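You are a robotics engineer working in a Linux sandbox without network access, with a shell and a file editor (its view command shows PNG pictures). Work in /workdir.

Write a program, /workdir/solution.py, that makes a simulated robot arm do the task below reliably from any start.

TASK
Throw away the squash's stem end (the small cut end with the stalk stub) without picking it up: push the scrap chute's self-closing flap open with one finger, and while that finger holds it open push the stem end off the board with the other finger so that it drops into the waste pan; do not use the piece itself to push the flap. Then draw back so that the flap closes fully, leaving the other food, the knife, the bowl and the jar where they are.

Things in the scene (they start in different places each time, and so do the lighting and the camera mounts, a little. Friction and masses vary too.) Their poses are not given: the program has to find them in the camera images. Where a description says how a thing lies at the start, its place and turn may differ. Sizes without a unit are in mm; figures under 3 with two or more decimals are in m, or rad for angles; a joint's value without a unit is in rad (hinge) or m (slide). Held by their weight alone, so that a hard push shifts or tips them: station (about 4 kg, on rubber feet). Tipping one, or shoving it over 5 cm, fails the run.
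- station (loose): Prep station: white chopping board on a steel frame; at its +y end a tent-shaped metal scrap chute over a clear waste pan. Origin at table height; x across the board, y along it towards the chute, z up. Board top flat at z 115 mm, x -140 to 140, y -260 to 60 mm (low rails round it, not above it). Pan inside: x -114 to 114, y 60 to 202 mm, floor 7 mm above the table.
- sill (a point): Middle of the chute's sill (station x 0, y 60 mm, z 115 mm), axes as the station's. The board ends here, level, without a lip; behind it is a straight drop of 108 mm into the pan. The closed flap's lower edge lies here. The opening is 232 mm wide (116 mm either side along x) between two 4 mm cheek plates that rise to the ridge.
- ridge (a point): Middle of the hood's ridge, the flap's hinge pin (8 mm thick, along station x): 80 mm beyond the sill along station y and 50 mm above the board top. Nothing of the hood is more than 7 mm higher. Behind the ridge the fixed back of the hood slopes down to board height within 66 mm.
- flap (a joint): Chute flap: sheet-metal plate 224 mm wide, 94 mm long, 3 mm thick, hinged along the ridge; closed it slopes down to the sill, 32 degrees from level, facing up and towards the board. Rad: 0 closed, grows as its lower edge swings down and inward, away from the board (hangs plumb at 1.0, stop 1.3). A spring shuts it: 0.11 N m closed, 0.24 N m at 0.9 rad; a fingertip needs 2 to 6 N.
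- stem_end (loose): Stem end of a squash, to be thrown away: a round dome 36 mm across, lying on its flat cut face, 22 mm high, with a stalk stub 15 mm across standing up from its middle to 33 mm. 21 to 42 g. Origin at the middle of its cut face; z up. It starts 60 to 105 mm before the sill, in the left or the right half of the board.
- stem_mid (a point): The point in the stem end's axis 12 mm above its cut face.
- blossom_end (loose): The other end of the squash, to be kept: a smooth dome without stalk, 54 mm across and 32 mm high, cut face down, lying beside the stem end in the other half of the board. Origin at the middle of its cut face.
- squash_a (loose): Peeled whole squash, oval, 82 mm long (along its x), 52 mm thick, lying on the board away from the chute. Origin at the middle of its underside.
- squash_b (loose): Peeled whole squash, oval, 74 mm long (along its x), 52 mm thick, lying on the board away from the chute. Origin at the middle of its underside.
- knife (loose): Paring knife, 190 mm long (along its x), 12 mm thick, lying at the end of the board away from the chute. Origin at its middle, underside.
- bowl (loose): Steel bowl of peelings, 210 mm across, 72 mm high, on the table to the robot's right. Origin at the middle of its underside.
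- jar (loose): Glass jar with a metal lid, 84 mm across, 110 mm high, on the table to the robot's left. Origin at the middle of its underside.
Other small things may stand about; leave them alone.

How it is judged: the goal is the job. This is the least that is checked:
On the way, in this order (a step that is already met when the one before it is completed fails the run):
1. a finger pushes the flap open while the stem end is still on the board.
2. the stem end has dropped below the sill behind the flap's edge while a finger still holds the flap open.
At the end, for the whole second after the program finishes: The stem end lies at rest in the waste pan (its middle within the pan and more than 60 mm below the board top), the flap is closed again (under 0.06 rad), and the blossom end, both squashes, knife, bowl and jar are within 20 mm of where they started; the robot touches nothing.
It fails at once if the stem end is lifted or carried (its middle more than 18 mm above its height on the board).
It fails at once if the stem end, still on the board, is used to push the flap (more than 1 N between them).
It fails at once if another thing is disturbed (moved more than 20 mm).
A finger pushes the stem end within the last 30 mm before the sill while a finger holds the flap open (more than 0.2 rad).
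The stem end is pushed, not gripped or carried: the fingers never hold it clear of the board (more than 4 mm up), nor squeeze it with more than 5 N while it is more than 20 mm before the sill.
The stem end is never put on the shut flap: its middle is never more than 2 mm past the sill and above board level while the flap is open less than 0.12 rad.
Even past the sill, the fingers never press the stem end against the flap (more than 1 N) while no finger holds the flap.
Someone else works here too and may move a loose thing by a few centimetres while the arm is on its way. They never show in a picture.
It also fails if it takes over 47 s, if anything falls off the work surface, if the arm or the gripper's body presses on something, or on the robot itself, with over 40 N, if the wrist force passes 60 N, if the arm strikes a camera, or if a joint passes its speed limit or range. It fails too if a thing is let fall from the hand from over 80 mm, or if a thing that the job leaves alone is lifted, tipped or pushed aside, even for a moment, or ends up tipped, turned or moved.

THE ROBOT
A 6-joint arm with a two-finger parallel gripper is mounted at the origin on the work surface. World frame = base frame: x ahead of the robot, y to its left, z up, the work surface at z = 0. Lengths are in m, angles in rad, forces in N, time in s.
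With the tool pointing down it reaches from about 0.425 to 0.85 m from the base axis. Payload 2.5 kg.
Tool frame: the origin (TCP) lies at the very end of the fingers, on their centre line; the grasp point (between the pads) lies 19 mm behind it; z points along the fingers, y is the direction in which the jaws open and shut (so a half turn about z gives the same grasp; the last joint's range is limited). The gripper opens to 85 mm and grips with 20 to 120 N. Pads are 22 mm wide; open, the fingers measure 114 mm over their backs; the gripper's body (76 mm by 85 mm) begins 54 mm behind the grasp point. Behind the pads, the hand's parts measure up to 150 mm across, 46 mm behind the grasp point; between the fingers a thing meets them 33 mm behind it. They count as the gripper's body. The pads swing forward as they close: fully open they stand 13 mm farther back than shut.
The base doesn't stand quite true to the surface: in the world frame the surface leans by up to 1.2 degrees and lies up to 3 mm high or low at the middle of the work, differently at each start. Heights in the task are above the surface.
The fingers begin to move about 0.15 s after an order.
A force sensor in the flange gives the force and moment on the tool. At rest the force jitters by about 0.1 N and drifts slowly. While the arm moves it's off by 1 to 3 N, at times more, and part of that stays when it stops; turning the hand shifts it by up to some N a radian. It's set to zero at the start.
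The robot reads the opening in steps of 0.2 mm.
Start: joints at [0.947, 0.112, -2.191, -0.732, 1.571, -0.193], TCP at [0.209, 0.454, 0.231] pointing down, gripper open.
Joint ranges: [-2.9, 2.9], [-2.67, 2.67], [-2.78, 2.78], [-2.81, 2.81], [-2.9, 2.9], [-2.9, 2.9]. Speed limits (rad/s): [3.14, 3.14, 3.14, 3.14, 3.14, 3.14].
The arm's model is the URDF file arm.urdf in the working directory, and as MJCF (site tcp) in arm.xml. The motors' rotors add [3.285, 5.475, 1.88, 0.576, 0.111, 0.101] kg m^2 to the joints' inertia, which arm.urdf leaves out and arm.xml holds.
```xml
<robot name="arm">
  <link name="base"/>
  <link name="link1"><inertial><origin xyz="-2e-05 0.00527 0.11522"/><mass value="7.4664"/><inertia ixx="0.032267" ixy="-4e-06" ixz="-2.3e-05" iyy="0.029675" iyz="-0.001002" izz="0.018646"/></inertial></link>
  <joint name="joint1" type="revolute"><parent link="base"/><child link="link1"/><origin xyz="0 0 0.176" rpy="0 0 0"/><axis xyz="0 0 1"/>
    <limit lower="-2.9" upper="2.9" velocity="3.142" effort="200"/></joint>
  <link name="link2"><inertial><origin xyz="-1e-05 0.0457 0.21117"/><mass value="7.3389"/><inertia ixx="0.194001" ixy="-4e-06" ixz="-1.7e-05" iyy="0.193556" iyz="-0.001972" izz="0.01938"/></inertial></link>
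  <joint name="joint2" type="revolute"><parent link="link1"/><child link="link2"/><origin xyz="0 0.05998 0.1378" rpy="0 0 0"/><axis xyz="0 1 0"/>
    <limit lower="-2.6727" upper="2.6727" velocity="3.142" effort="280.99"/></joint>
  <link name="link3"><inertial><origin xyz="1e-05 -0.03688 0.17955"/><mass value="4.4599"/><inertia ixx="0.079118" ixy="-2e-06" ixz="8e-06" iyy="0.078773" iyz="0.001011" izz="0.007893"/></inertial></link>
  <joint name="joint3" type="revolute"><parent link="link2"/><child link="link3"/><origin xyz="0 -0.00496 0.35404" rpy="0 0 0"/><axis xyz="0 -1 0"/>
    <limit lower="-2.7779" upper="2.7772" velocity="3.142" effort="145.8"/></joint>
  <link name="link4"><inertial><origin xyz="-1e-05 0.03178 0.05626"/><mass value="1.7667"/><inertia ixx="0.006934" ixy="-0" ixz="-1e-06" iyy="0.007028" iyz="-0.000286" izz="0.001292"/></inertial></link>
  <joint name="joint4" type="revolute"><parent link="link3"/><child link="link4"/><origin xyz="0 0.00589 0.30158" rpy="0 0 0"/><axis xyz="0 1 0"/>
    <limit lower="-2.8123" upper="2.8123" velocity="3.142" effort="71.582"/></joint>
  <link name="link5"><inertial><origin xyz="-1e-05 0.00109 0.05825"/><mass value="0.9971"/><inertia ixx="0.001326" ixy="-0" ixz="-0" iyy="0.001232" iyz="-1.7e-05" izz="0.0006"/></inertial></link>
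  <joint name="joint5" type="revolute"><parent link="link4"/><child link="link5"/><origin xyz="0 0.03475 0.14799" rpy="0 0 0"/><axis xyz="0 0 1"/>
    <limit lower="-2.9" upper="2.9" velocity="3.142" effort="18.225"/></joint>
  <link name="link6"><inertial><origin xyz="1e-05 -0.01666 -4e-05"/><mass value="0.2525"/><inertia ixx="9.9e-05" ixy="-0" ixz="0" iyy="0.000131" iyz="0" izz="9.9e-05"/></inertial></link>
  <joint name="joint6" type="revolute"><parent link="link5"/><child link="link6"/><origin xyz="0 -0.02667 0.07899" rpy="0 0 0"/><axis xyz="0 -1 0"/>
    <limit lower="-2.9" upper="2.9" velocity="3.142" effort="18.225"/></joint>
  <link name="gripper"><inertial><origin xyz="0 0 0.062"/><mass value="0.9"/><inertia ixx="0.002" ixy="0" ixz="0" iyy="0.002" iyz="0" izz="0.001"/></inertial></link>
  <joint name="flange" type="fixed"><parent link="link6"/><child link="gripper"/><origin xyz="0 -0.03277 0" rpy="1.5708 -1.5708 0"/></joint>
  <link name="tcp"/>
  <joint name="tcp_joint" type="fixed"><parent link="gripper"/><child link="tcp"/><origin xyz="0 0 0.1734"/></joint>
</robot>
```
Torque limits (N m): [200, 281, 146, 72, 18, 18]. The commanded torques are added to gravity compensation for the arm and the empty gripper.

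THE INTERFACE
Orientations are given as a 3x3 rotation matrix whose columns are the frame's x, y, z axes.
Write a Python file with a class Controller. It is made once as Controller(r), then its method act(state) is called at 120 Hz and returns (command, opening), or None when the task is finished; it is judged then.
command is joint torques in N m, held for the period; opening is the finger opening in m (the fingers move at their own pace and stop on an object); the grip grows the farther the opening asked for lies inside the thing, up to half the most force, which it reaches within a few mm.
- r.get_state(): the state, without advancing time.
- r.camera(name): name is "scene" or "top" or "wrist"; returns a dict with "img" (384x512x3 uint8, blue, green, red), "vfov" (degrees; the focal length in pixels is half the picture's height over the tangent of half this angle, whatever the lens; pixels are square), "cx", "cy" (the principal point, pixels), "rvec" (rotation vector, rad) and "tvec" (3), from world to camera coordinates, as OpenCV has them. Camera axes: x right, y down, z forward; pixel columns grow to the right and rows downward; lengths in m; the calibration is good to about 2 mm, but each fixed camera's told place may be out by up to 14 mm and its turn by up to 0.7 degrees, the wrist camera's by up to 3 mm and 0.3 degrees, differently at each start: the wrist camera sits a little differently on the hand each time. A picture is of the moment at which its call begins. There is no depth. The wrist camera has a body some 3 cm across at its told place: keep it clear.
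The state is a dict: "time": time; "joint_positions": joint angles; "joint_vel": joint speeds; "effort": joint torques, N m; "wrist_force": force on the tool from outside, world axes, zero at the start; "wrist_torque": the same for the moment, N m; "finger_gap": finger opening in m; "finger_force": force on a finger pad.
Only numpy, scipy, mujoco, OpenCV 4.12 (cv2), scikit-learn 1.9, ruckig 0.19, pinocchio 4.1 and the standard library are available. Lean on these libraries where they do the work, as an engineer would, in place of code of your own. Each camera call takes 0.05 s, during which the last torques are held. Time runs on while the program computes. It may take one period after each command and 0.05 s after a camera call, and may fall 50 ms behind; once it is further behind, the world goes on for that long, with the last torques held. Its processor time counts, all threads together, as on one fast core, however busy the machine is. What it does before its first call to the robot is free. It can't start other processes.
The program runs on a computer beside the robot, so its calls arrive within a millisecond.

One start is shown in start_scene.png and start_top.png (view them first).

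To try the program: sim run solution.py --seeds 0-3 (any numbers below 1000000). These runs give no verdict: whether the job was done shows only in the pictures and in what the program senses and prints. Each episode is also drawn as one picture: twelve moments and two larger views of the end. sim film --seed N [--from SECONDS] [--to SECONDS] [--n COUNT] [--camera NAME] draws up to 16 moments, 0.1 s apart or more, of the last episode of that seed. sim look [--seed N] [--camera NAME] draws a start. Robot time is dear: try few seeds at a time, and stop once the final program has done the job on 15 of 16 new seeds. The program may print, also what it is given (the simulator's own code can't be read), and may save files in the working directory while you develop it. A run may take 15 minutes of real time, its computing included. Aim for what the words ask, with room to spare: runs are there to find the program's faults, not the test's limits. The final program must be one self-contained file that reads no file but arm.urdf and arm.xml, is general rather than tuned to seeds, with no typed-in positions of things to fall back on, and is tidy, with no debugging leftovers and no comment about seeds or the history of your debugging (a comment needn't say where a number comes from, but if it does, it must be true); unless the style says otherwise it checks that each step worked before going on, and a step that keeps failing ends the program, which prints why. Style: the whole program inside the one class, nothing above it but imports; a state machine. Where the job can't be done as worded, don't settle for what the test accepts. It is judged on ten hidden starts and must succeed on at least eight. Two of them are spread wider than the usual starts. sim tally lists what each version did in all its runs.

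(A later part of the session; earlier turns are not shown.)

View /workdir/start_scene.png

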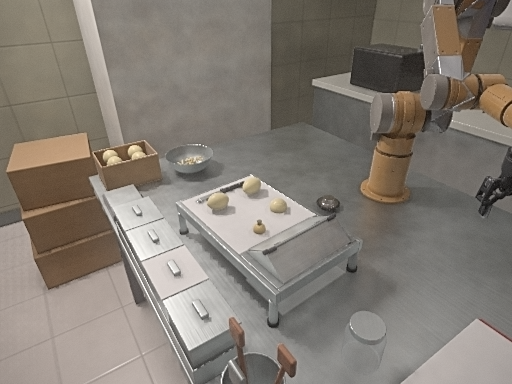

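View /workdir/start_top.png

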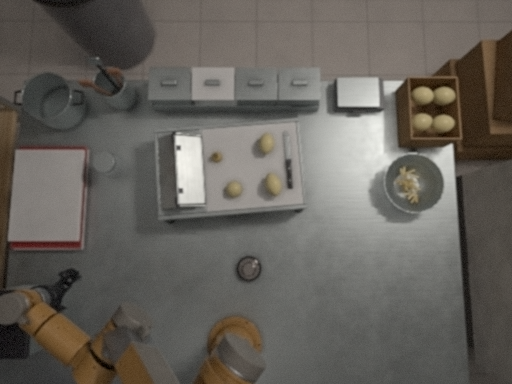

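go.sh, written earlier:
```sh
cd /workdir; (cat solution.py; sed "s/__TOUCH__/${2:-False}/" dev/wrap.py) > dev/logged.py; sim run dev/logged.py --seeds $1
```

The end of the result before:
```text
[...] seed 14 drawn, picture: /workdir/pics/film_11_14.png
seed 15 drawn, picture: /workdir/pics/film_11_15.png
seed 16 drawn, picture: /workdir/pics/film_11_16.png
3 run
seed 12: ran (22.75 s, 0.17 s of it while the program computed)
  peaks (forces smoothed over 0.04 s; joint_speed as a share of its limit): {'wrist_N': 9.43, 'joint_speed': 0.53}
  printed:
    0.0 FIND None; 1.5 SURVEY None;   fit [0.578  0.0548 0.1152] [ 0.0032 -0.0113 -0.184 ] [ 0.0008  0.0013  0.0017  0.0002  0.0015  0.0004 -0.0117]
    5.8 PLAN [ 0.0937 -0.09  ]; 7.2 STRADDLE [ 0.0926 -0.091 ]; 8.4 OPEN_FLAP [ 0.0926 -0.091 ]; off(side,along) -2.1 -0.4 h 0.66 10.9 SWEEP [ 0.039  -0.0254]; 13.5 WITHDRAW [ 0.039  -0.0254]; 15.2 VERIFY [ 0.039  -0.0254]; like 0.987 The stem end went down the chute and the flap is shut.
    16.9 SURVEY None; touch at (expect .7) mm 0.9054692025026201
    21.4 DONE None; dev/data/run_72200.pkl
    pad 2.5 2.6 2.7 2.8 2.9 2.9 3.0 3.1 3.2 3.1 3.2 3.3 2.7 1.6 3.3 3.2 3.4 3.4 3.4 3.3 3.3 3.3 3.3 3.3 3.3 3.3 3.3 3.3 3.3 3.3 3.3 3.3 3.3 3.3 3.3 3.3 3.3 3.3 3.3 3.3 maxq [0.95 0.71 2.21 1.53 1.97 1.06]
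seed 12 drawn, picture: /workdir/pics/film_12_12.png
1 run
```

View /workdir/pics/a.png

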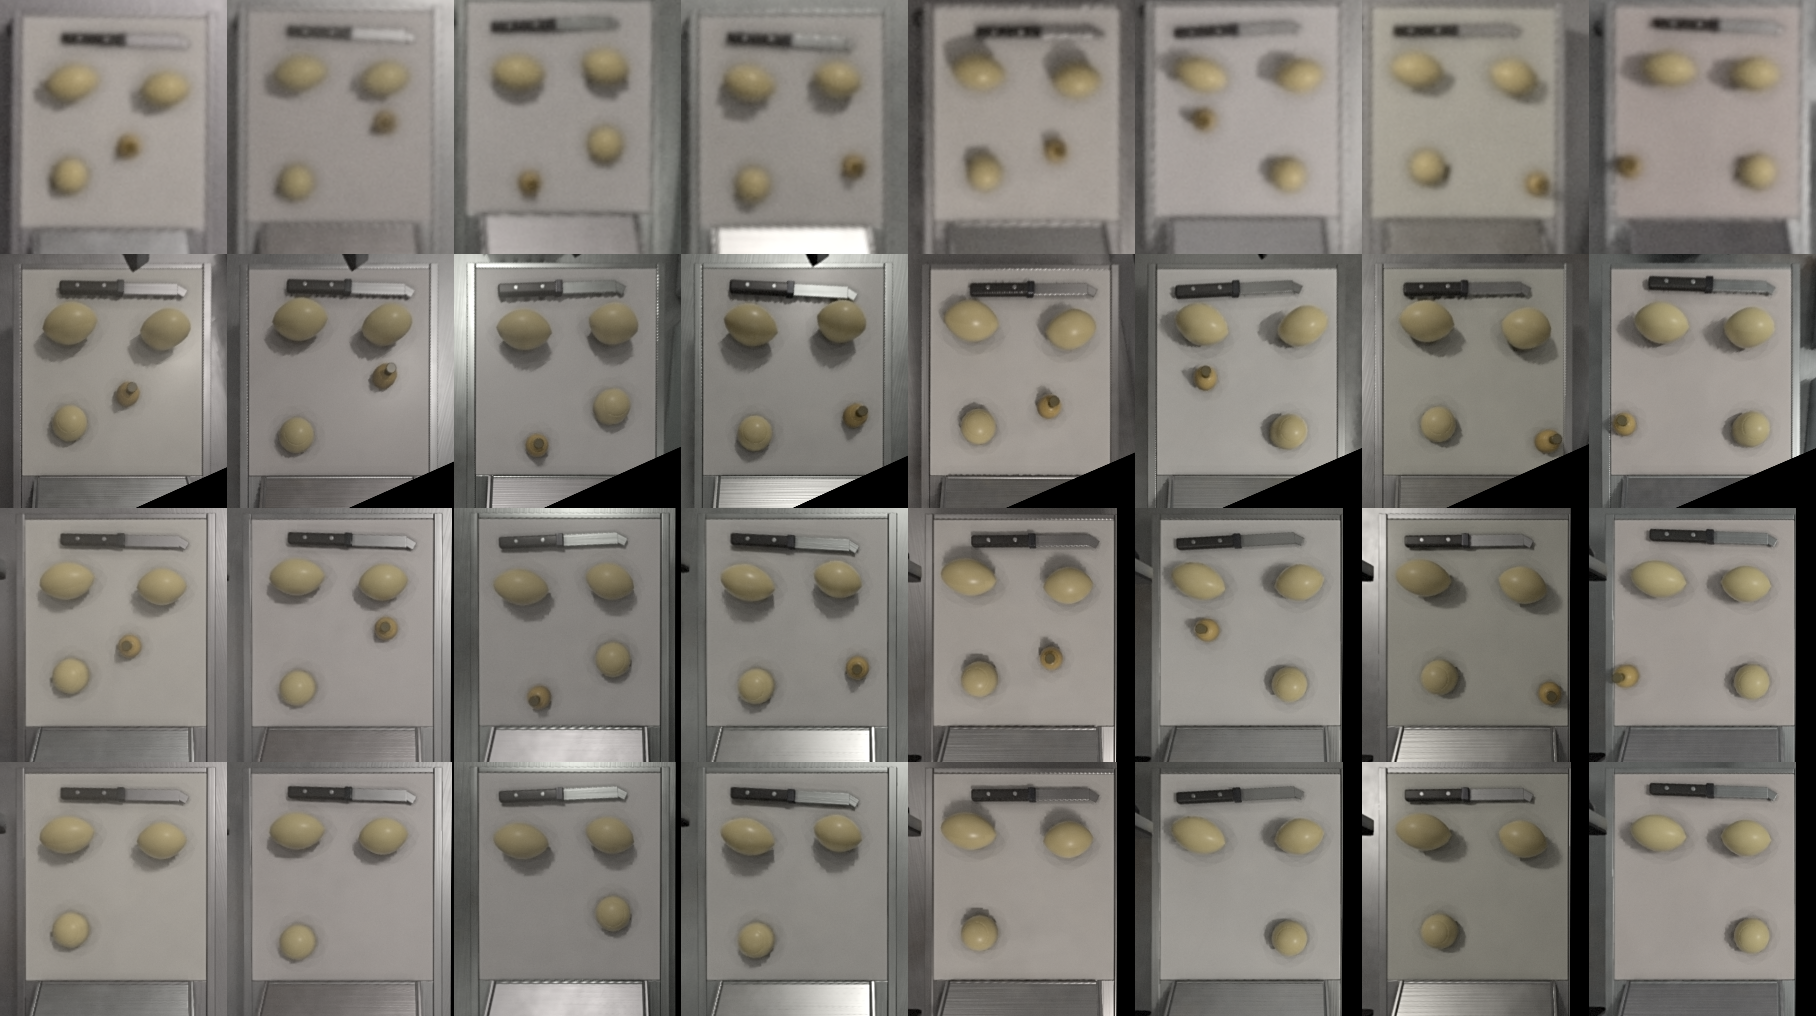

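```bash
cd /workdir; PYTHONPATH=dev python - <<'E'
from ed import edit
s=open('solution.py').read()
def between(a,b): i=s.index(a); return s[i:s.index(b,i)]
edit('solution.py',
("import numpy as np\n","import numpy as np\nimport ruckig\n"),
("leads through WITHDRAW and VERIFY back to PLAN, and to FAILED if it keeps failing.","withdraws the hand and leads back to SURVEY, or to FAILED if checks keep failing."),
("LAST_START = 33.0","LAST_START = 32.0"),
('''        if self.faults > self.MAX_FAULTS and state != "WITHDRAW":
''','''        exhausted = self.faults > self.MAX_FAULTS or self.now["time"] > self.LAST_START
        if exhausted and state != "WITHDRAW":
'''),
('''        clear = (yield from self.slide([start], 0.08)) and (yield from self.slide([end], 0.04))
        if not clear:
''','''        problem = yield from self.lower(start)
        if problem:
            return self.retry(problem, "WITHDRAW")
        if not (yield from self.slide([end], 0.04)):
'''),
("end[:2] + self.DOME_RADIUS * self.direction(end[3]))","self.before_pad(end))"),
(between('        if not (yield from self.slide(self.route[:1]','    def open_flap'),'''        problem = yield from self.lower(self.route[0])
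        return self.retry(problem, "WITHDRAW") if problem else "OPEN_FLAP"

'''),
('''        self.opening = self.OPEN
        return "VERIFY"''','''        self.opening = self.OPEN
        return "VERIFY" if self.swept else "SURVEY"'''),
(between('        swept, self.swept = self.swept, False','        print("The stem end went'),'''        self.swept = False
        if self.flap_likeness(view) < 0.8:
            return self.fail("the flap has not shut; something may be caught in it")
        if self.find_pieces(view)[0] is not None:
            return self.retry("the stem end is still on the board", "SURVEY")
'''),
('''    def servo(self):''','''    def lower(self, stance):
        """Brings the open fingers down around the piece; returns what went wrong, if anything."""
        if not (yield from self.slide([stance], 0.06)):
            return "the hand met something on its way down"
        view = yield from self.picture("wrist")
        seen = self.fit_stem(view, self.stem)
        if seen is None or np.linalg.norm(seen - self.stem) > 0.007:
            return "the stem end is not in line between the fingers"
        return None

    def servo(self):'''),
(between('        start, change = self.q_ref, self.inv','    def slide'),'''        move, trajectory = ruckig.InputParameter(6), ruckig.Trajectory(6)
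        move.current_position, move.target_position = self.q_ref, self.inverse(pos, rot)
        move.max_velocity, move.max_acceleration, move.max_jerk = [1.6] * 6, [3.5] * 6, [16] * 6
        move.synchronization = ruckig.Synchronization.Phase
        ruckig.Ruckig(6).calculate(move, trajectory)
        for u in self.progress(trajectory.duration):
            self.follow(np.array(trajectory.at_time(u * trajectory.duration)[0]))
            yield

'''),
("(12, 12, 8, 4, 4, 4)","(12, 12, 8, 6, 6, 6)"),
('''"""Yields the time fraction of a move, once per period, up to and including 1."""
        yield from np''','''"""The time fractions of a move, one per period, up to and including 1."""
        return np'''),
("        in_tool = np.array([0.08, 0.01, -0.14]) + distance * np.array([-0.20, 0, 0.98])\n        return target - rot @ in_tool, rot","        return target - rot @ (self.CAMERA_PLACE + distance * self.SIGHT_LINE), rot"),
("    # Camera views (heading","    # Wrist camera, roughly, in the tool frame; used only for aiming\n    CAMERA_PLACE = np.array([0.08, 0.01, -0.14])\n    SIGHT_LINE = np.array([-0.20, 0.0, 0.98])\n    # Camera views (heading"),
)
E
python - <<'E'
import sys; sys.path.insert(0,'dev')
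from show import *
import copy
for n in '83117 62774 55158 72200'.split():
    D,c=load(n); ov,hv=D['pics'][3:5]; c.stem=c.find_pieces(ov)[0]; o=[]
    for d in ([0,0,0],[.03,0,0],[-.03,0,0],[0,.03,0],[0,-.03,0]):
        v=copy.copy(ov); v.pos=ov.pos+d; c.overview=SimpleNamespace(view=v); o.append(bool(c.food_moved(hv)))
    print(n,o)
E
(cat solution.py; sed "s/__TOUCH__/False/" dev/wrap.py; cat <<'E'
_B2=Controller
class Controller(_B2):
    def survey(s):
        n=yield from super().survey()
        if s.faults==0: s.stem=s.stem+[.0,.03]
        return n
    def straddle(s):
        if s.faults==1: s.stem=s.stem+[.012,0]
        return (yield from super().straddle())
E
) > dev/faults.py; sim run dev/faults.py --seeds 24; sh dev/go.sh 18;  sh dev/go.sh 9
```

```text
83117 [False, True, True, True, True]
62774 [False, True, True, True, True]
55158 [False, True, False, False, True]
72200 [False, False, True, True, False]
seed 24: ran (34.1 s, 0.49 s of it while the program computed)
  peaks (forces smoothed over 0.04 s; joint_speed as a share of its limit): {'wrist_N': 9.29, 'joint_speed': 0.51}
  printed:
    0.0 FIND None; 1.7 SURVEY None;   fit [ 0.4815 -0.0324  0.1145] [ 0.0151 -0.0133  0.0041] [ 0.0026  0.0032 -0.0006  0.0002  0.0039  0.0024 -0.0157]
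    6.4 PLAN [-0.0719 -0.0275]; PLAN: something on the board has been moved; going to SURVEY.
    8.0 SURVEY [-0.0719 -0.0275];   fit [ 0.4814 -0.0323  0.1144] [ 0.0146 -0.0127  0.0045] [ 0.0025  0.0032 -0.0006  0.0001  0.004   0.002  -0.0172]
    13.0 PLAN [-0.072  -0.0575]; 14.6 STRADDLE [-0.0605 -0.0567]; STRADDLE: the stem end is not in line between the fingers; going to WITHDRAW.
    16.0 WITHDRAW [-0.0605 -0.0567]; 17.6 SURVEY [-0.0605 -0.0567];   fit [ 0.4814 -0.0322  0.1143] [ 0.0144 -0.0128  0.0047] [ 0.0025  0.0032 -0.0006  0.0003  0.0042  0.0018 -0.0163]
    22.5 PLAN [-0.072  -0.0574]; 24.1 STRADDLE [-0.0725 -0.0567]; 25.6 OPEN_FLAP [-0.0725 -0.0567]; off(side,along) 0.4 -0.5 h -0.66 27.0 SWEEP [-0.0476 -0.0239]; 29.6 WITHDRAW [-0.0476 -0.0239]; 31.3 VERIFY [-0.0476 -0.0239]; like 0.988 The stem end went down the chute and the flap is shut.
    32.6 DONE [-0.0476 -0.0239]; dev/data/run_76986.pkl
    pad 2.5 2.6 2.7 2.8 2.9 2.9 2.9 3.0 3.1 3.3 3.3 1.9 3.1 3.3 3.3 3.3 3.3 3.3 3.3 3.4 3.4 3.3 3.3 3.3 3.3 3.3 3.3 3.3 3.3 3.3 3.3 3.3 3.3 3.3 3.3 3.3 3.3 3.3 3.3 3.3 maxq [0.95 0.56 2.58 1.44 1.93 1.62]
seed 24 drawn, picture: /workdir/pics/film_13_24.png
1 run
seed 18: ran (19.64 s, 0.14 s of it while the program computed)
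  peaks (forces smoothed over 0.04 s; joint_speed as a share of its limit): {'wrist_N': 9.52, 'joint_speed': 0.51}
  printed:
    0.0 FIND None; 1.7 SURVEY None;   fit [0.4989 0.0483 0.1151] [ 0.0073 -0.0177 -0.2106] [ 0.0002 -0.001   0.001   0.0018  0.0009 -0.0004 -0.0065]
    6.2 PLAN [ 0.1179 -0.1106]; 7.6 STRADDLE [ 0.1162 -0.1106]; 9.0 OPEN_FLAP [ 0.1162 -0.1106]; off(side,along) -3.2 -0.5 h 0.66 12.2 SWEEP [ 0.0466 -0.0261]; 14.8 WITHDRAW [ 0.0466 -0.0261]; 16.5 VERIFY [ 0.0466 -0.0261]; like 0.971 The stem end went down the chute and the flap is shut.
    18.3 DONE [ 0.0466 -0.0261]; dev/data/run_87558.pkl
    pad 2.5 2.6 2.7 2.8 2.8 2.9 2.9 3.1 3.1 3.1 3.2 3.2 2.4 3.3 3.2 3.3 3.3 3.3 3.3 3.3 3.3 3.3 3.3 3.3 3.3 3.3 3.3 3.3 3.3 3.3 3.3 3.3 3.3 3.3 3.3 3.3 3.3 3.3 3.3 3.3 maxq [0.95 0.67 2.46 1.75 1.96 1.09]
seed 18 drawn, picture: /workdir/pics/film_14_18.png
1 run
seed 9: ran (20.78 s, 0.21 s of it while the program computed)
  peaks (forces smoothed over 0.04 s; joint_speed as a share of its limit): {'wrist_N': 9.68, 'joint_speed': 0.51}
  printed:
    0.0 FIND None; 1.7 SURVEY None;   fit [0.4583 0.1016 0.1123] [-0.0044  0.0095 -0.1833] [-0.0002  0.0004  0.     -0.0014 -0.0006 -0.0003 -0.0052]
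    6.0 PLAN [ 0.1065 -0.1441]; 7.6 STRADDLE [ 0.1048 -0.144 ]; 9.0 OPEN_FLAP [ 0.1048 -0.144 ]; off(side,along) 2.5 -0.5 h 0.66 13.2 SWEEP [ 0.0139 -0.0226]; 15.8 WITHDRAW [ 0.0139 -0.0226]; 17.6 VERIFY [ 0.0139 -0.0226]; like 0.982 The stem end went down the chute and the flap is shut.
    19.4 DONE [ 0.0139 -0.0226]; dev/data/run_77303.pkl
    pad 2.5 2.6 2.7 2.8 2.9 2.9 2.9 3.0 3.1 2.6 3.3 3.3 3.3 3.3 3.3 3.3 3.4 3.4 3.4 3.4 3.4 3.4 3.4 3.4 3.4 3.4 3.4 3.4 3.4 3.4 3.3 3.4 3.4 3.3 3.4 3.4 3.3 3.4 3.4 3.4 maxq [0.95 0.7  2.68 2.   1.97 0.92]
seed 9 drawn, picture: /workdir/pics/film_15_9.png
1 run
```

```bash
cd /workdir; python - <<'E'
import sys; sys.path.insert(0,'dev')
from show import *
np.set_printoptions(precision=1)
for n in ('77303','87558'):
    D,c=load(n); c.model.opt.gravity[2]=-9.81
    for l in D['log'][::30]:
        if l['state']=='SWEEP':
            c.data.qpos[:]=l['joint_positions']; mujoco.mj_forward(c.model,c.data)
            print('%.3f'%l['q'][2],(l['q']-l['joint_positions'])*1e3,np.array(l['effort'])-c.data.qfrc_bias)
E
sed -i "s/^for n,px,yaw,side in .*/for n,px,yaw,side in (('47898',.42,.2,1),('47898',.44,0,1),('57469',.44,0,-1),('47898',.67,-.35,1)):/" dev/mc.py; python dev/mc.py; sim film --seed 9 --from 15.4 --to 15.6 --n 1 --camera scene
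```

```text
-2.442 [-0.5  0.8  0.3 -0.2 -0.1 -1.8] [-2.1 10.  -4.7 -3.   1.2 -0.4]
-2.509 [-0.   0.2 -0.1 -0.2  0.3 -0.3] [-1.2 13.3 -3.5 -3.3  1.3 -0.4]
-2.595 [ 0.2 -0.2  0.1  0.3  0.6  1. ] [ 0.6  6.7 -1.7 -1.5  1.4  0.5]
-2.646 [ 0.   0.  -0.1 -0.2  1.7  0.1] [-1.9  5.1 -3.1 -2.2  2.   0.3]
-2.661 [ 0.1 -0.3  0.1  0.2  1.4  0. ] [ 1.2 -6.3 -2.4  1.5  2.3  0.4]
-2.665 [-0.1 -0.1  0.4 -0.3  0.1 -0.4] [ 0.9 -4.6 -0.9  0.7  2.4 -0.1]
-2.666 [-0.3 -0.1  0.3  0.  -0.1 -0.9] [ 0.4 -5.7  2.   0.1  2.2 -0.2]
-2.666 [-0.3 -0.1  0.2  0.  -0.1 -0. ] [-0.4 -4.2  2.6 -0.5  2.  -0.2]
-2.666 [ 0.  -0.1  0.3  0.  -0.3  0. ] [ 0.4 -5.3  3.5 -0.6  1.9 -0.2]
-2.666 [-0.  -0.1  0.1 -0.  -0.3  0. ] [-0.3 -6.4  4.2 -0.6  1.8 -0.2]
-2.227 [-0.5  1.   0.3 -0.1  0.1 -1.8] [-2.4  8.3 -5.1 -2.7  1.2 -0.4]
-2.291 [-0.1  0.2 -0.1 -0.1  0.2 -0.2] [-0.7  9.9 -4.2 -2.7  1.2 -0.3]
-2.376 [ 0.2 -0.1  0.1  0.3  0.6  0.3] [ 0.3  5.6 -2.3 -1.5  1.3  0.2]
-2.431 [ 0.1 -0.1 -0.   0.1  1.5  0.1] [-1.   4.3 -3.6 -1.6  1.9  0.3]
-2.448 [-0.3 -0.4  0.2  0.3  0.1 -0. ] [-0.3 -7.5 -2.7  1.7  2.   0.3]
-2.451 [-0.1 -0.1  0.3 -0.3  0.5 -0.6] [ 1.4 -5.7 -1.9  1.   2.3 -0.2]
-2.452 [-0.3 -0.1  0.3 -0.   0.3 -0.3] [ 1.5 -6.5  1.   0.3  2.3 -0.1]
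-2.452 [-0.2 -0.2  0.3 -0.   0.3 -0.4] [ 0.8 -6.9  2.1 -0.6  2.3 -0.2]
-2.452 [-0.  -0.2  0.3  0.   0.1  0.2] [ 1.1 -8.3  3.3 -0.6  2.3 -0.1]
-2.452 [-0.   0.   0.1 -0.1 -0.   0.3] [ 1.2 -7.2  3.3 -0.7  2.4  0. ]
[-0.4  -0.75 -2.44 -0.41  1.61 -1.69]
[-0.71 -0.11 -1.9   0.02  1.9  -0.65]
[-0.33 -0.22 -1.73  0.06  1.57 -0.53]
47898 0.42 0.2
 -25    -90     R   -90     L     L     L     L    90    90    90   120
 -40   -110  -100   -90   -90     L     L     L     L    90    90    90
 -55   -110  -120   -80   -80   -70     L     L     L     L    90    90
 -70     --   -80   -90   -70   -70   -60     L     L     L     L    70
 -84    -60   -70   -70   -60   -60   -50   -50     L     L     L     L
-100    -60   -60   -60   -60   -50   -50   -40   -40     L     L     L
-114    -60   -60   -50   -50   -50   -40   -40     0     0     L     L
-130    -60   -50   -50   -50   -40   -40   -40   -50     0     L     L
-145    -50   -50   -50   -40   -50   -60   -70   -70   -70    10     L
0.2178557139999997 [0.3766 0.5836 2.5188 1.3695 1.5708 2.398 ]
[-0.3  -0.72 -2.43 -0.44  1.52 -1.4 ]
[-0.76 -0.22 -2.02 -0.05  1.93 -0.49]
[-0.34 -0.22 -1.73  0.06  1.57 -0.34]
47898 0.44 0
 -25    -90     R   -90     L     L     L     L    90    90    90   120
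 -40   -110  -100   -90     L     L     L     L     L    90    90    90
 -55   -120  -120   -80   -80     L     L     L     L     L    90    90
 -70     --  -120   -80   -70   -70     L     L     L     L     L    70
 -84    -60   -60   -70   -60   -60   -50     L     L     L     L     L
-100    -60   -60   -60   -60   -50   -40   -40     L     L     L     L
-114    -60   -60   -50   -50   -50   -40   -10     0     L     L     L
-130    -60   -50   -50   -50   -30   -40   -40   -50    10     L     L
-145    -50   -50   -40   -50   -50   -60   -70   -70   -70    10     L
0.20609010799999972 [0.3926 0.5811 2.4771 1.3405 1.5708 2.2378]
[-0.3  -0.72 -2.43 -0.44  1.52 -1.4 ]
[-0.76 -0.22 -2.02 -0.05  1.93 -0.49]
[-0.34 -0.22 -1.73  0.06  1.57 -0.34]
57469 0.44 0
 -25      R     R     R     R     R     R     R    --    --    --    --
 -40      R     R     R     R     R     R     R     R    --    --    --
 -55    120     R     R     R     R     R     R     R     R    --    --
 -70     50    60     R     R     R     R     R     R     R    --    --
 -84     60    60    60     R     R     R     R     R     R   -30    --
-100     60    50    50     R     R     R     R     R     R     R    --
-114     50    50    40    40     R     R     R     R     R     R   -20
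-130     50    40    40    30     0     R     R     R     R     R   -30
-145     40    40    30    20    30    30    30     R     R     R   -20
0.16542710399999905 [0.5383 0.4312 2.6951 1.4215 1.6566 2.3529]
[-0.07  0.05 -1.91 -0.61  1.37 -0.84]
[-0.53  0.14 -1.87 -0.49  1.97  0.13]
[-0.24  0.33 -1.14  0.1   1.57  0.11]
47898 0.67 -0.35
 -25      L     L     L     L     L     L     L    90    90    90   120
 -40      L     L     L     L     L     L     L     L    90    90    90
 -55   -120     L     L     L     L     L     L     L     L    90    90
 -70    -50  -120     L     L     L     L     L     L     L     L    70
 -84    -50   -50     L     L     L     L     L     L     L     L     L
-100    -50   -50   -50     L     L     L     L     L     L     L     L
-114    -50   -50   -40   -40     L     L     L     L     L     L     L
-130    -50   -50   -40   -20   -30     L     L     L     L     L     L
-145    -40   -30   -40   -30   -50   -60     L     L     L     L     L
0.14742043700000096 [0.286  0.9571 1.8122 0.94   1.5708 2.2772]
picture: /workdir/pics/part_2_9.png
```

```bash
cd /workdir; sed -i 's/MAX_ELBOW = 2.70/MAX_ELBOW = 2.68/; s/np.arange(0.02, 0.111, 0.015)/np.arange(0.02, 0.13, 0.015)/' solution.py; sed -n 1,345p solution.py; awk 'length>100' solution.py; sim run solution.py --seeds 1000-1003
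```

```text
import itertools
from types import SimpleNamespace

import cv2
import mujoco
import numpy as np
import ruckig
from scipy.interpolate import PchipInterpolator
from scipy.ndimage import gaussian_filter1d, map_coordinates
from scipy.optimize import least_squares
from scipy.spatial.distance import cdist
from scipy.spatial.transform import Rotation


class Controller:
    """Sweeps the stem end through the chute's flap, as a state machine.

    The open jaws straddle the stem end and advance at a slant to the sill. The front finger
    opens the flap and stays on it while the rear finger pushes the piece over the sill. The
    slant, and a backward tilt of the hand, keep the knuckle clear of the ridge, so that the
    flap can be held wide enough for the piece to fall past its lower edge.

        FIND -> SURVEY -> PLAN -> STRADDLE -> OPEN_FLAP -> SWEEP -> WITHDRAW -> VERIFY -> DONE

    PLAN goes by way of NUDGE when the piece has no clear run at the opening. A failed check
    withdraws the hand and leads back to SURVEY, or to FAILED if checks keep failing.
    Each state is a generator that yields once per period and returns the next state's name.

    Places are in the sill's frame (x across, y towards the chute, z up from the board).
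    A "stance" is (x, y, z, heading, lean, roll, gap): the inner tip of the rear finger, the
    turn of the pushing direction from +y, the hand's backward lean, its roll about the
    pushing direction, and the finger opening.
    """

    PERIOD = 1 / 120
    LAST_START = 32.0  # an attempt begun later would not be over in time
    MAX_FAULTS = 3
    MAX_NUDGES = 3

    # Joint servo
    KP = np.array([900, 900, 900, 1500, 1500, 1500.0])
    KD = np.array([55, 55, 55, 60, 60, 60.0])
    KI = np.array([5000, 5000, 5000, 11000, 11000, 11000.0])
    FRICTION = np.array([2.0, 3.5, 2.0, 1.1, 0.24, 0.24])
    TORQUE_LIMIT = np.array([200, 281, 146, 72, 18, 18.0])
    BUMP_FORCE = 22.0
    FLAP_FORCE = 0.5  # pad force that shows a finger is holding the flap
    MAX_ELBOW = 2.68
    NEAR_REACH = 0.425

    # Station
    BOARD_HEIGHT = 0.115
    BOARD_HALF_WIDTH = 0.140
    BOARD_LENGTH = 0.320
    RIDGE = np.array([0.0, 0.080, 0.050])
    CHEEK_X = 0.118
    LANE = 0.085  # piece and fingers enter the opening this close to its middle

    # Stem end
    DOME_RADIUS, DOME_HEIGHT = 0.018, 0.022
    STALK_RADIUS, STALK_HEIGHT = 0.0075, 0.033

    # Pushing
    OPEN = 0.084
    HOVER = 0.075
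    SKIM = 0.0045
    TIP_DROP = 0.0018  # the fingertips meet the board this much sooner than the camera says
    STANDOFF = 0.025  # from the piece's axis to the rear pad as it comes down
    CLEARANCE = 0.008
    SLANT = 0.66
    # Rows (y, z, lean, roll, gap), from the flap just open to wide open with the piece gone
    SWEEP_PATH = np.array([[-0.0380, 0.0048, 0.035, 0.00, 0.0840],
                           [-0.0135, 0.0084, 0.110, 0.30, 0.0840],
                           [-0.0075, 0.0087, 0.130, 0.32, 0.0813],
                           [0.0040, 0.0089, 0.175, 0.32, 0.0683]])
    # Wrist camera, roughly, in the tool frame; used only for aiming
    CAMERA_PLACE = np.array([0.08, 0.01, -0.14])
    SIGHT_LINE = np.array([-0.20, 0.0, 0.98])
    # Camera views (heading, lean, distance) of the board; the last one is the overview
    SURVEY_VIEWS = ((1.1, -0.3, 0.43), (-0.3, 0.4, 0.38), (0.0, 0.0, 0.48))

    def __init__(self, r):
        cv2.setNumThreads(1)
        self.robot = r
        self.model = mujoco.MjModel.from_xml_path("arm.xml")
        self.model.opt.gravity[:] = 0
        self.data = mujoco.MjData(self.model)
        self.stem_shape = self.make_stem_shape()
        self.hand_parts = self.make_hand_parts()
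        self.hand_points = np.vstack(self.hand_parts)
        self.hood = self.make_hood()

        self.sill_pos = self.sill_rot = None
        self.lens = np.zeros(7)  # wrist camera's corrections: shift, turn, radial distortion
        self.views = []
        self.overview = None
        self.stem = self.obstacles = self.route = self.stance = None
        self.faults = self.nudges = 0
        self.swept = False

        self.now = r.get_state()
        self.q_ref = np.array(self.now["joint_positions"])
        self.v_ref, self.a_ref, self.integral = np.zeros((3, 6))
        self.opening = self.OPEN

        self.states = {"FIND": self.find, "SURVEY": self.survey, "PLAN": self.plan,
                       "NUDGE": self.nudge, "STRADDLE": self.straddle,
                       "OPEN_FLAP": self.open_flap, "SWEEP": self.sweep,
                       "WITHDRAW": self.withdraw, "VERIFY": self.verify}
        self.state = "FIND"
        self.step = self.states[self.state]()

    def act(self, state):
        self.now = state
        while self.state in self.states:
            try:
                next(self.step)
                return self.servo(), self.opening
            except StopIteration as finished:
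                self.state = finished.value
                if self.state in self.states:
                    self.step = self.states[self.state]()
        return None

    def fail(self, reason):
        print(f"Stopped in {self.state}: {reason}.")
        return "FAILED"

    def retry(self, reason, state):
        """Notes a failed check. The hand is always withdrawn before the program gives up."""
        self.faults += 1
        exhausted = self.faults > self.MAX_FAULTS or self.now["time"] > self.LAST_START
        if exhausted and state != "WITHDRAW":
            return self.fail(reason)
        print(f"{self.state}: {reason}; going to {state}.")
        return state

    # ------------------------------------------------------------------ states

    def find(self):
        """Finds the station roughly, with the top camera."""
        yield from self.wait(0.1)
        view = yield from self.picture("top")
        matches = []
        for middle, yaw in itertools.islice(self.guesses_from_food(view), 12):
            yaws = yaw + np.radians(np.arange(-16, 17, 2))
            matches.append((yield from self.match_board(view, middle, yaws, 0.004, self.soft_edge)))
        if not matches:
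            return self.retry("no board with food on it in the top picture", "FIND")
        self.place_board(max(matches, key=lambda match: match.score))
        here, rot = self.forward(self.q_ref)
        yield from self.travel(here + [0, 0, 0.10], rot)
        return "SURVEY"

    def survey(self):
        """Measures the station's pose and the wrist camera's mount from the board's edges."""
        self.views = []
        for viewpoint in self.SURVEY_VIEWS:
            pose = self.viewing_pose(*viewpoint)
            yield from self.travel(*pose)
            view = yield from self.picture("wrist")
            self.views.append(view)
        if not (yield from self.measure_board()):
            return self.retry("the board's edges do not agree between the pictures", "SURVEY")
        self.overview = SimpleNamespace(pose=pose, view=view)
        self.stem, self.obstacles = self.find_pieces(view)
        if self.stem is None:
            return self.retry("no stem end on the board", "SURVEY")
        return "PLAN"

    def plan(self):
        """Chooses the next push and hovers over its start until a close look confirms it."""
        if self.now["time"] > self.LAST_START:
            return self.fail("no time left for another attempt")
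        if self.faults > self.MAX_FAULTS:
            return self.fail("too many failed attempts")
        room, self.route = self.choose_sweep(self.stem)
        direct = room >= self.CLEARANCE
        if not direct:
            self.route = yield from self.choose_nudge()
            if self.route is None or self.nudges >= self.MAX_NUDGES:
                return self.fail("found no clear way to bring the stem end before the opening")
        self.stance = self.raised(self.route[0])
        yield from self.travel(*self.tool_pose(self.stance))
        view = yield from self.picture("wrist")
        seen = self.fit_stem(view, self.stem)
        if seen is None or np.linalg.norm(seen - self.stem) > 0.006 or self.food_moved(view):
            return self.retry("something on the board has been moved", "SURVEY")
        shift, self.stem = seen - self.stem, seen
        if direct:
            self.route = self.sweep_route(self.stem, self.stance[3])
            return "STRADDLE"
        self.route[:, :2] += shift
        return "NUDGE"

    def nudge(self):
        """Pushes the piece to a place from which it has a clear run at the opening."""
        self.nudges += 1
        start, end = self.route
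        release = end + 0.006 * (start - end) / np.linalg.norm(start - end)
        problem = yield from self.lower(start)
        if problem:
            return self.retry(problem, "WITHDRAW")
        if not (yield from self.slide([end], 0.04)):
            return self.retry("the hand met something while moving the stem end", "WITHDRAW")
        yield from self.slide([release], 0.04)
        yield from self.slide([self.raised(release)], 0.12)
        view = yield from self.picture("wrist")
        self.stem = self.fit_stem(view, self.before_pad(end))
        if self.stem is None:
            return self.retry("lost sight of the stem end", "SURVEY")
        return "PLAN"

    def straddle(self):
        """Lowers the fingers, one behind the piece and one ahead of it."""
        problem = yield from self.lower(self.route[0])
        return self.retry(problem, "WITHDRAW") if problem else "OPEN_FLAP"

    def open_flap(self):
        """Advances until the front finger has opened the flap ahead of the piece."""
        if not (yield from self.slide(self.route[1:2], 0.04)):
            return self.retry("the hand met something on its way to the flap", "WITHDRAW")
        view = yield from self.picture("wrist")
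        if self.now["finger_force"] < self.FLAP_FORCE:
            return self.retry("the front finger does not feel the flap", "WITHDRAW")
        expected = self.before_pad(self.stance)
        seen = self.fit_stem(view, expected)
        if seen is None or np.linalg.norm(seen - expected) > 0.009:
            return self.retry("the stem end has slipped off the pushing finger", "WITHDRAW")
        self.stem = seen
        return "SWEEP"

    def sweep(self):
        """Pushes the piece over the sill while the front finger opens the flap wide."""
        if not (yield from self.slide(self.route[2:], 0.03)):
            return self.retry("the hand met something in the chute", "WITHDRAW")
        yield from self.wait(0.8)
        if self.now["finger_force"] < self.FLAP_FORCE:
            return self.retry("the front finger has lost the flap", "WITHDRAW")
        self.swept = True
        return "WITHDRAW"

    def withdraw(self):
        """Backs up and out, letting the flap shut against the finger."""
        out = self.raised(self.stance)
        out[:2] -= 0.004 * self.direction(out[3])
        out[1] = min(out[1], self.SWEEP_PATH[0, 0])
        yield from self.slide([out], 0.045, guarded=False)
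        self.opening = self.OPEN
        return "VERIFY" if self.swept else "SURVEY"

    def verify(self):
        """Checks from the overview that the piece is gone and the flap is shut."""
        yield from self.travel(*self.overview.pose)
        view = yield from self.picture("wrist")
        self.swept = False
        if self.flap_likeness(view) < 0.8:
            return self.fail("the flap has not shut; something may be caught in it")
        if self.find_pieces(view)[0] is not None:
            return self.retry("the stem end is still on the board", "SURVEY")
        print("The stem end went down the chute and the flap is shut.")
        return "DONE"

    # ---------------------------------------------------------------- planning

    @staticmethod
    def direction(heading):
        return np.array([-np.sin(heading), np.cos(heading)])

    def raised(self, stance):
        return np.r_[stance[:2], self.HOVER, stance[3:]]

    def before_pad(self, stance):
        """Where a piece lies while the rear finger pushes it."""
        return stance[:2] + self.DOME_RADIUS * self.direction(stance[3])

    def stance_behind(self, place, heading, distance):
        """The stance for pushing a piece; near the base the hand rolls outwards to reach it."""
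        tip = np.r_[place - distance * self.direction(heading), self.SKIM]
        stance = np.r_[tip, heading, 0, 0, self.OPEN]
        shortfall = self.NEAR_REACH - np.linalg.norm(self.tool_pose(stance)[0][:2])
        roll = np.clip(shortfall / 0.2, 0, 0.25) * np.cos(heading)
        return stance + [0, 0, 0.011 * abs(roll), 0, 0, roll, 0]

    def sweep_route(self, stem, heading):
        """Stances along the line through the piece: behind it, then those of SWEEP_PATH."""
        start = self.stance_behind(stem, heading, self.STANDOFF)
        route = np.array([start] + [[0, y, z, heading, lean, -np.sign(heading) * roll, gap]
                                    for y, z, lean, roll, gap in self.SWEEP_PATH])
        route[0, 1] = route[:2, 1].min()
        route[:, 0] = stem[0] - np.tan(heading) * (route[:, 1] - stem[1])
        return route

    def reachable(self, stance):
        return abs(self.inverse(*self.tool_pose(stance))[2]) < self.MAX_ELBOW

    def room(self, stance, spheres):
        """Least distance from the open hand to spheres given as rows (x, y, z, radius)."""
        pos, rot = self.hand_frame(stance)
        return (cdist(self.hand_points @ rot.T + pos, spheres[:, :3]) - spheres[:, 3]).min()

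    def choose_sweep(self, stem):
        """Of the sweeps slanting left and right, the one with more room: (room, route)."""
        options = []
        for heading in (-self.SLANT, self.SLANT):
            route = self.sweep_route(stem, heading)
            front_x = route[-1, 0] + route[-1, 6] * self.direction(heading)[0]
            off_middle = max(abs(front_x), abs(self.before_pad(route[1])[0]))
            room = self.LANE - off_middle + self.CLEARANCE
            if room >= self.CLEARANCE:
                room = min(room, self.push_room(route[0], route[1], self.obstacles),
                           self.room(route[2], self.obstacles))
            if room >= self.CLEARANCE and not all(map(self.reachable, route[[0, -1]])):
                room = 0
            options.append((room, route))
        return max(options, key=lambda option: option[0])

    def push_room(self, start, end, spheres):
        """Least room of the hand and of the pushed piece along a straight push."""
        stances = np.linspace(start, end, 2 + int(np.linalg.norm(end[:2] - start[:2]) / 0.025))
        piece = np.linspace(start[:3], end[:3], 8)
        piece += np.r_[self.DOME_RADIUS * self.direction(start[3]), 0]
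        piece_room = (cdist(piece, spheres[:, :3]) - spheres[:, 3]).min() - self.DOME_RADIUS
        return min(piece_room, *(self.room(stance, spheres) for stance in stances))

    def choose_nudge(self):
        """The short straight push with the most room, both for itself and for the sweep."""
        spheres = np.vstack([self.obstacles, self.hood])
        best, best_score = None, -np.inf
        for heading in np.radians(np.arange(-120, 121, 10)):
            start = self.stance_behind(self.stem, heading, self.STANDOFF)
            if self.room(start, spheres) < 0.002 or not self.reachable(start):
                continue
            for length in np.arange(0.02, 0.13, 0.015):
                goal = self.stem + length * self.direction(heading)
                spare = self.choose_sweep(goal)[0] - self.CLEARANCE
                if spare < 0.004:
                    continue
                end = self.stance_behind(goal, heading, self.DOME_RADIUS)
                room = self.push_room(start, end, spheres)
                score = (min(room, 0.015) + 0.5 * min(spare, 0.012)
                         - 0.03 * length - 0.001 * abs(heading))
                if room > 0.002 and score > best_score and self.reachable(end):
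                    best, best_score = np.array([start, end]), score
                yield
seed 1000: ran (18.69 s, 0.12 s of it while the program computed)
  peaks (forces smoothed over 0.04 s; joint_speed as a share of its limit): {'wrist_N': 9.44, 'joint_speed': 0.5}
  printed:
    The stem end went down the chute and the flap is shut.
seed 1001: ran (20.29 s, 0.1 s of it while the program computed)
  peaks (forces smoothed over 0.04 s; joint_speed as a share of its limit): {'wrist_N': 8.97, 'joint_speed': 0.51}
  printed:
    The stem end went down the chute and the flap is shut.
seed 1002: ran (23.34 s, 0.12 s of it while the program computed)
  peaks (forces smoothed over 0.04 s; joint_speed as a share of its limit): {'wrist_N': 9.93, 'joint_speed': 0.51}
  printed:
    The stem end went down the chute and the flap is shut.
seed 1003: ran (20.26 s, 0.1 s of it while the program computed)
  peaks (forces smoothed over 0.04 s; joint_speed as a share of its limit): {'wrist_N': 9.83, 'joint_speed': 0.51}
  printed:
    The stem end went down the chute and the flap is shut.
seed 1000 drawn, picture: /workdir/pics/film_19_1000.png
seed 1001 drawn, picture: /workdir/pics/film_19_1001.png
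seed 1002 drawn, picture: /workdir/pics/film_19_1002.png
seed 1003 drawn, picture: /workdir/pics/film_19_1003.png
4 run
```

View /workdir/pics/film_19_1002.png

```bash
cd /workdir; cat > dev/sheet.py <<'E'
import sys,subprocess,cv2,numpy as np,glob
rows=[]
for a in sys.argv[1:]:
    s,T=a.split(':'); T=float(T)
    def film(a,b,n):
        f=subprocess.run(f'sim film --seed {s} --from {a} --to {b} --n {n} --camera wrist',shell=True,capture_output=True,text=True).stdout.split()[-1]
        i=cv2.imread(f); h,w=i.shape[0]//4,i.shape[1]//4
        return [i[r*h:r*h+h,c*w:c*w+w] for r in range(4) for c in range(4)]
    t=film(round(T-7.3,1),round(T-4.6,1),16); u=film(5.9,T,16)
    rows.append(np.hstack([u[0],t[0],t[6],t[8],t[13],u[15]]))
cv2.imwrite('pics/a.png',np.vstack(rows))
E
python dev/sheet.py 1000:18.69 1001:20.29 1002:23.34 1003:20.26
```

View /workdir/pics/a.png

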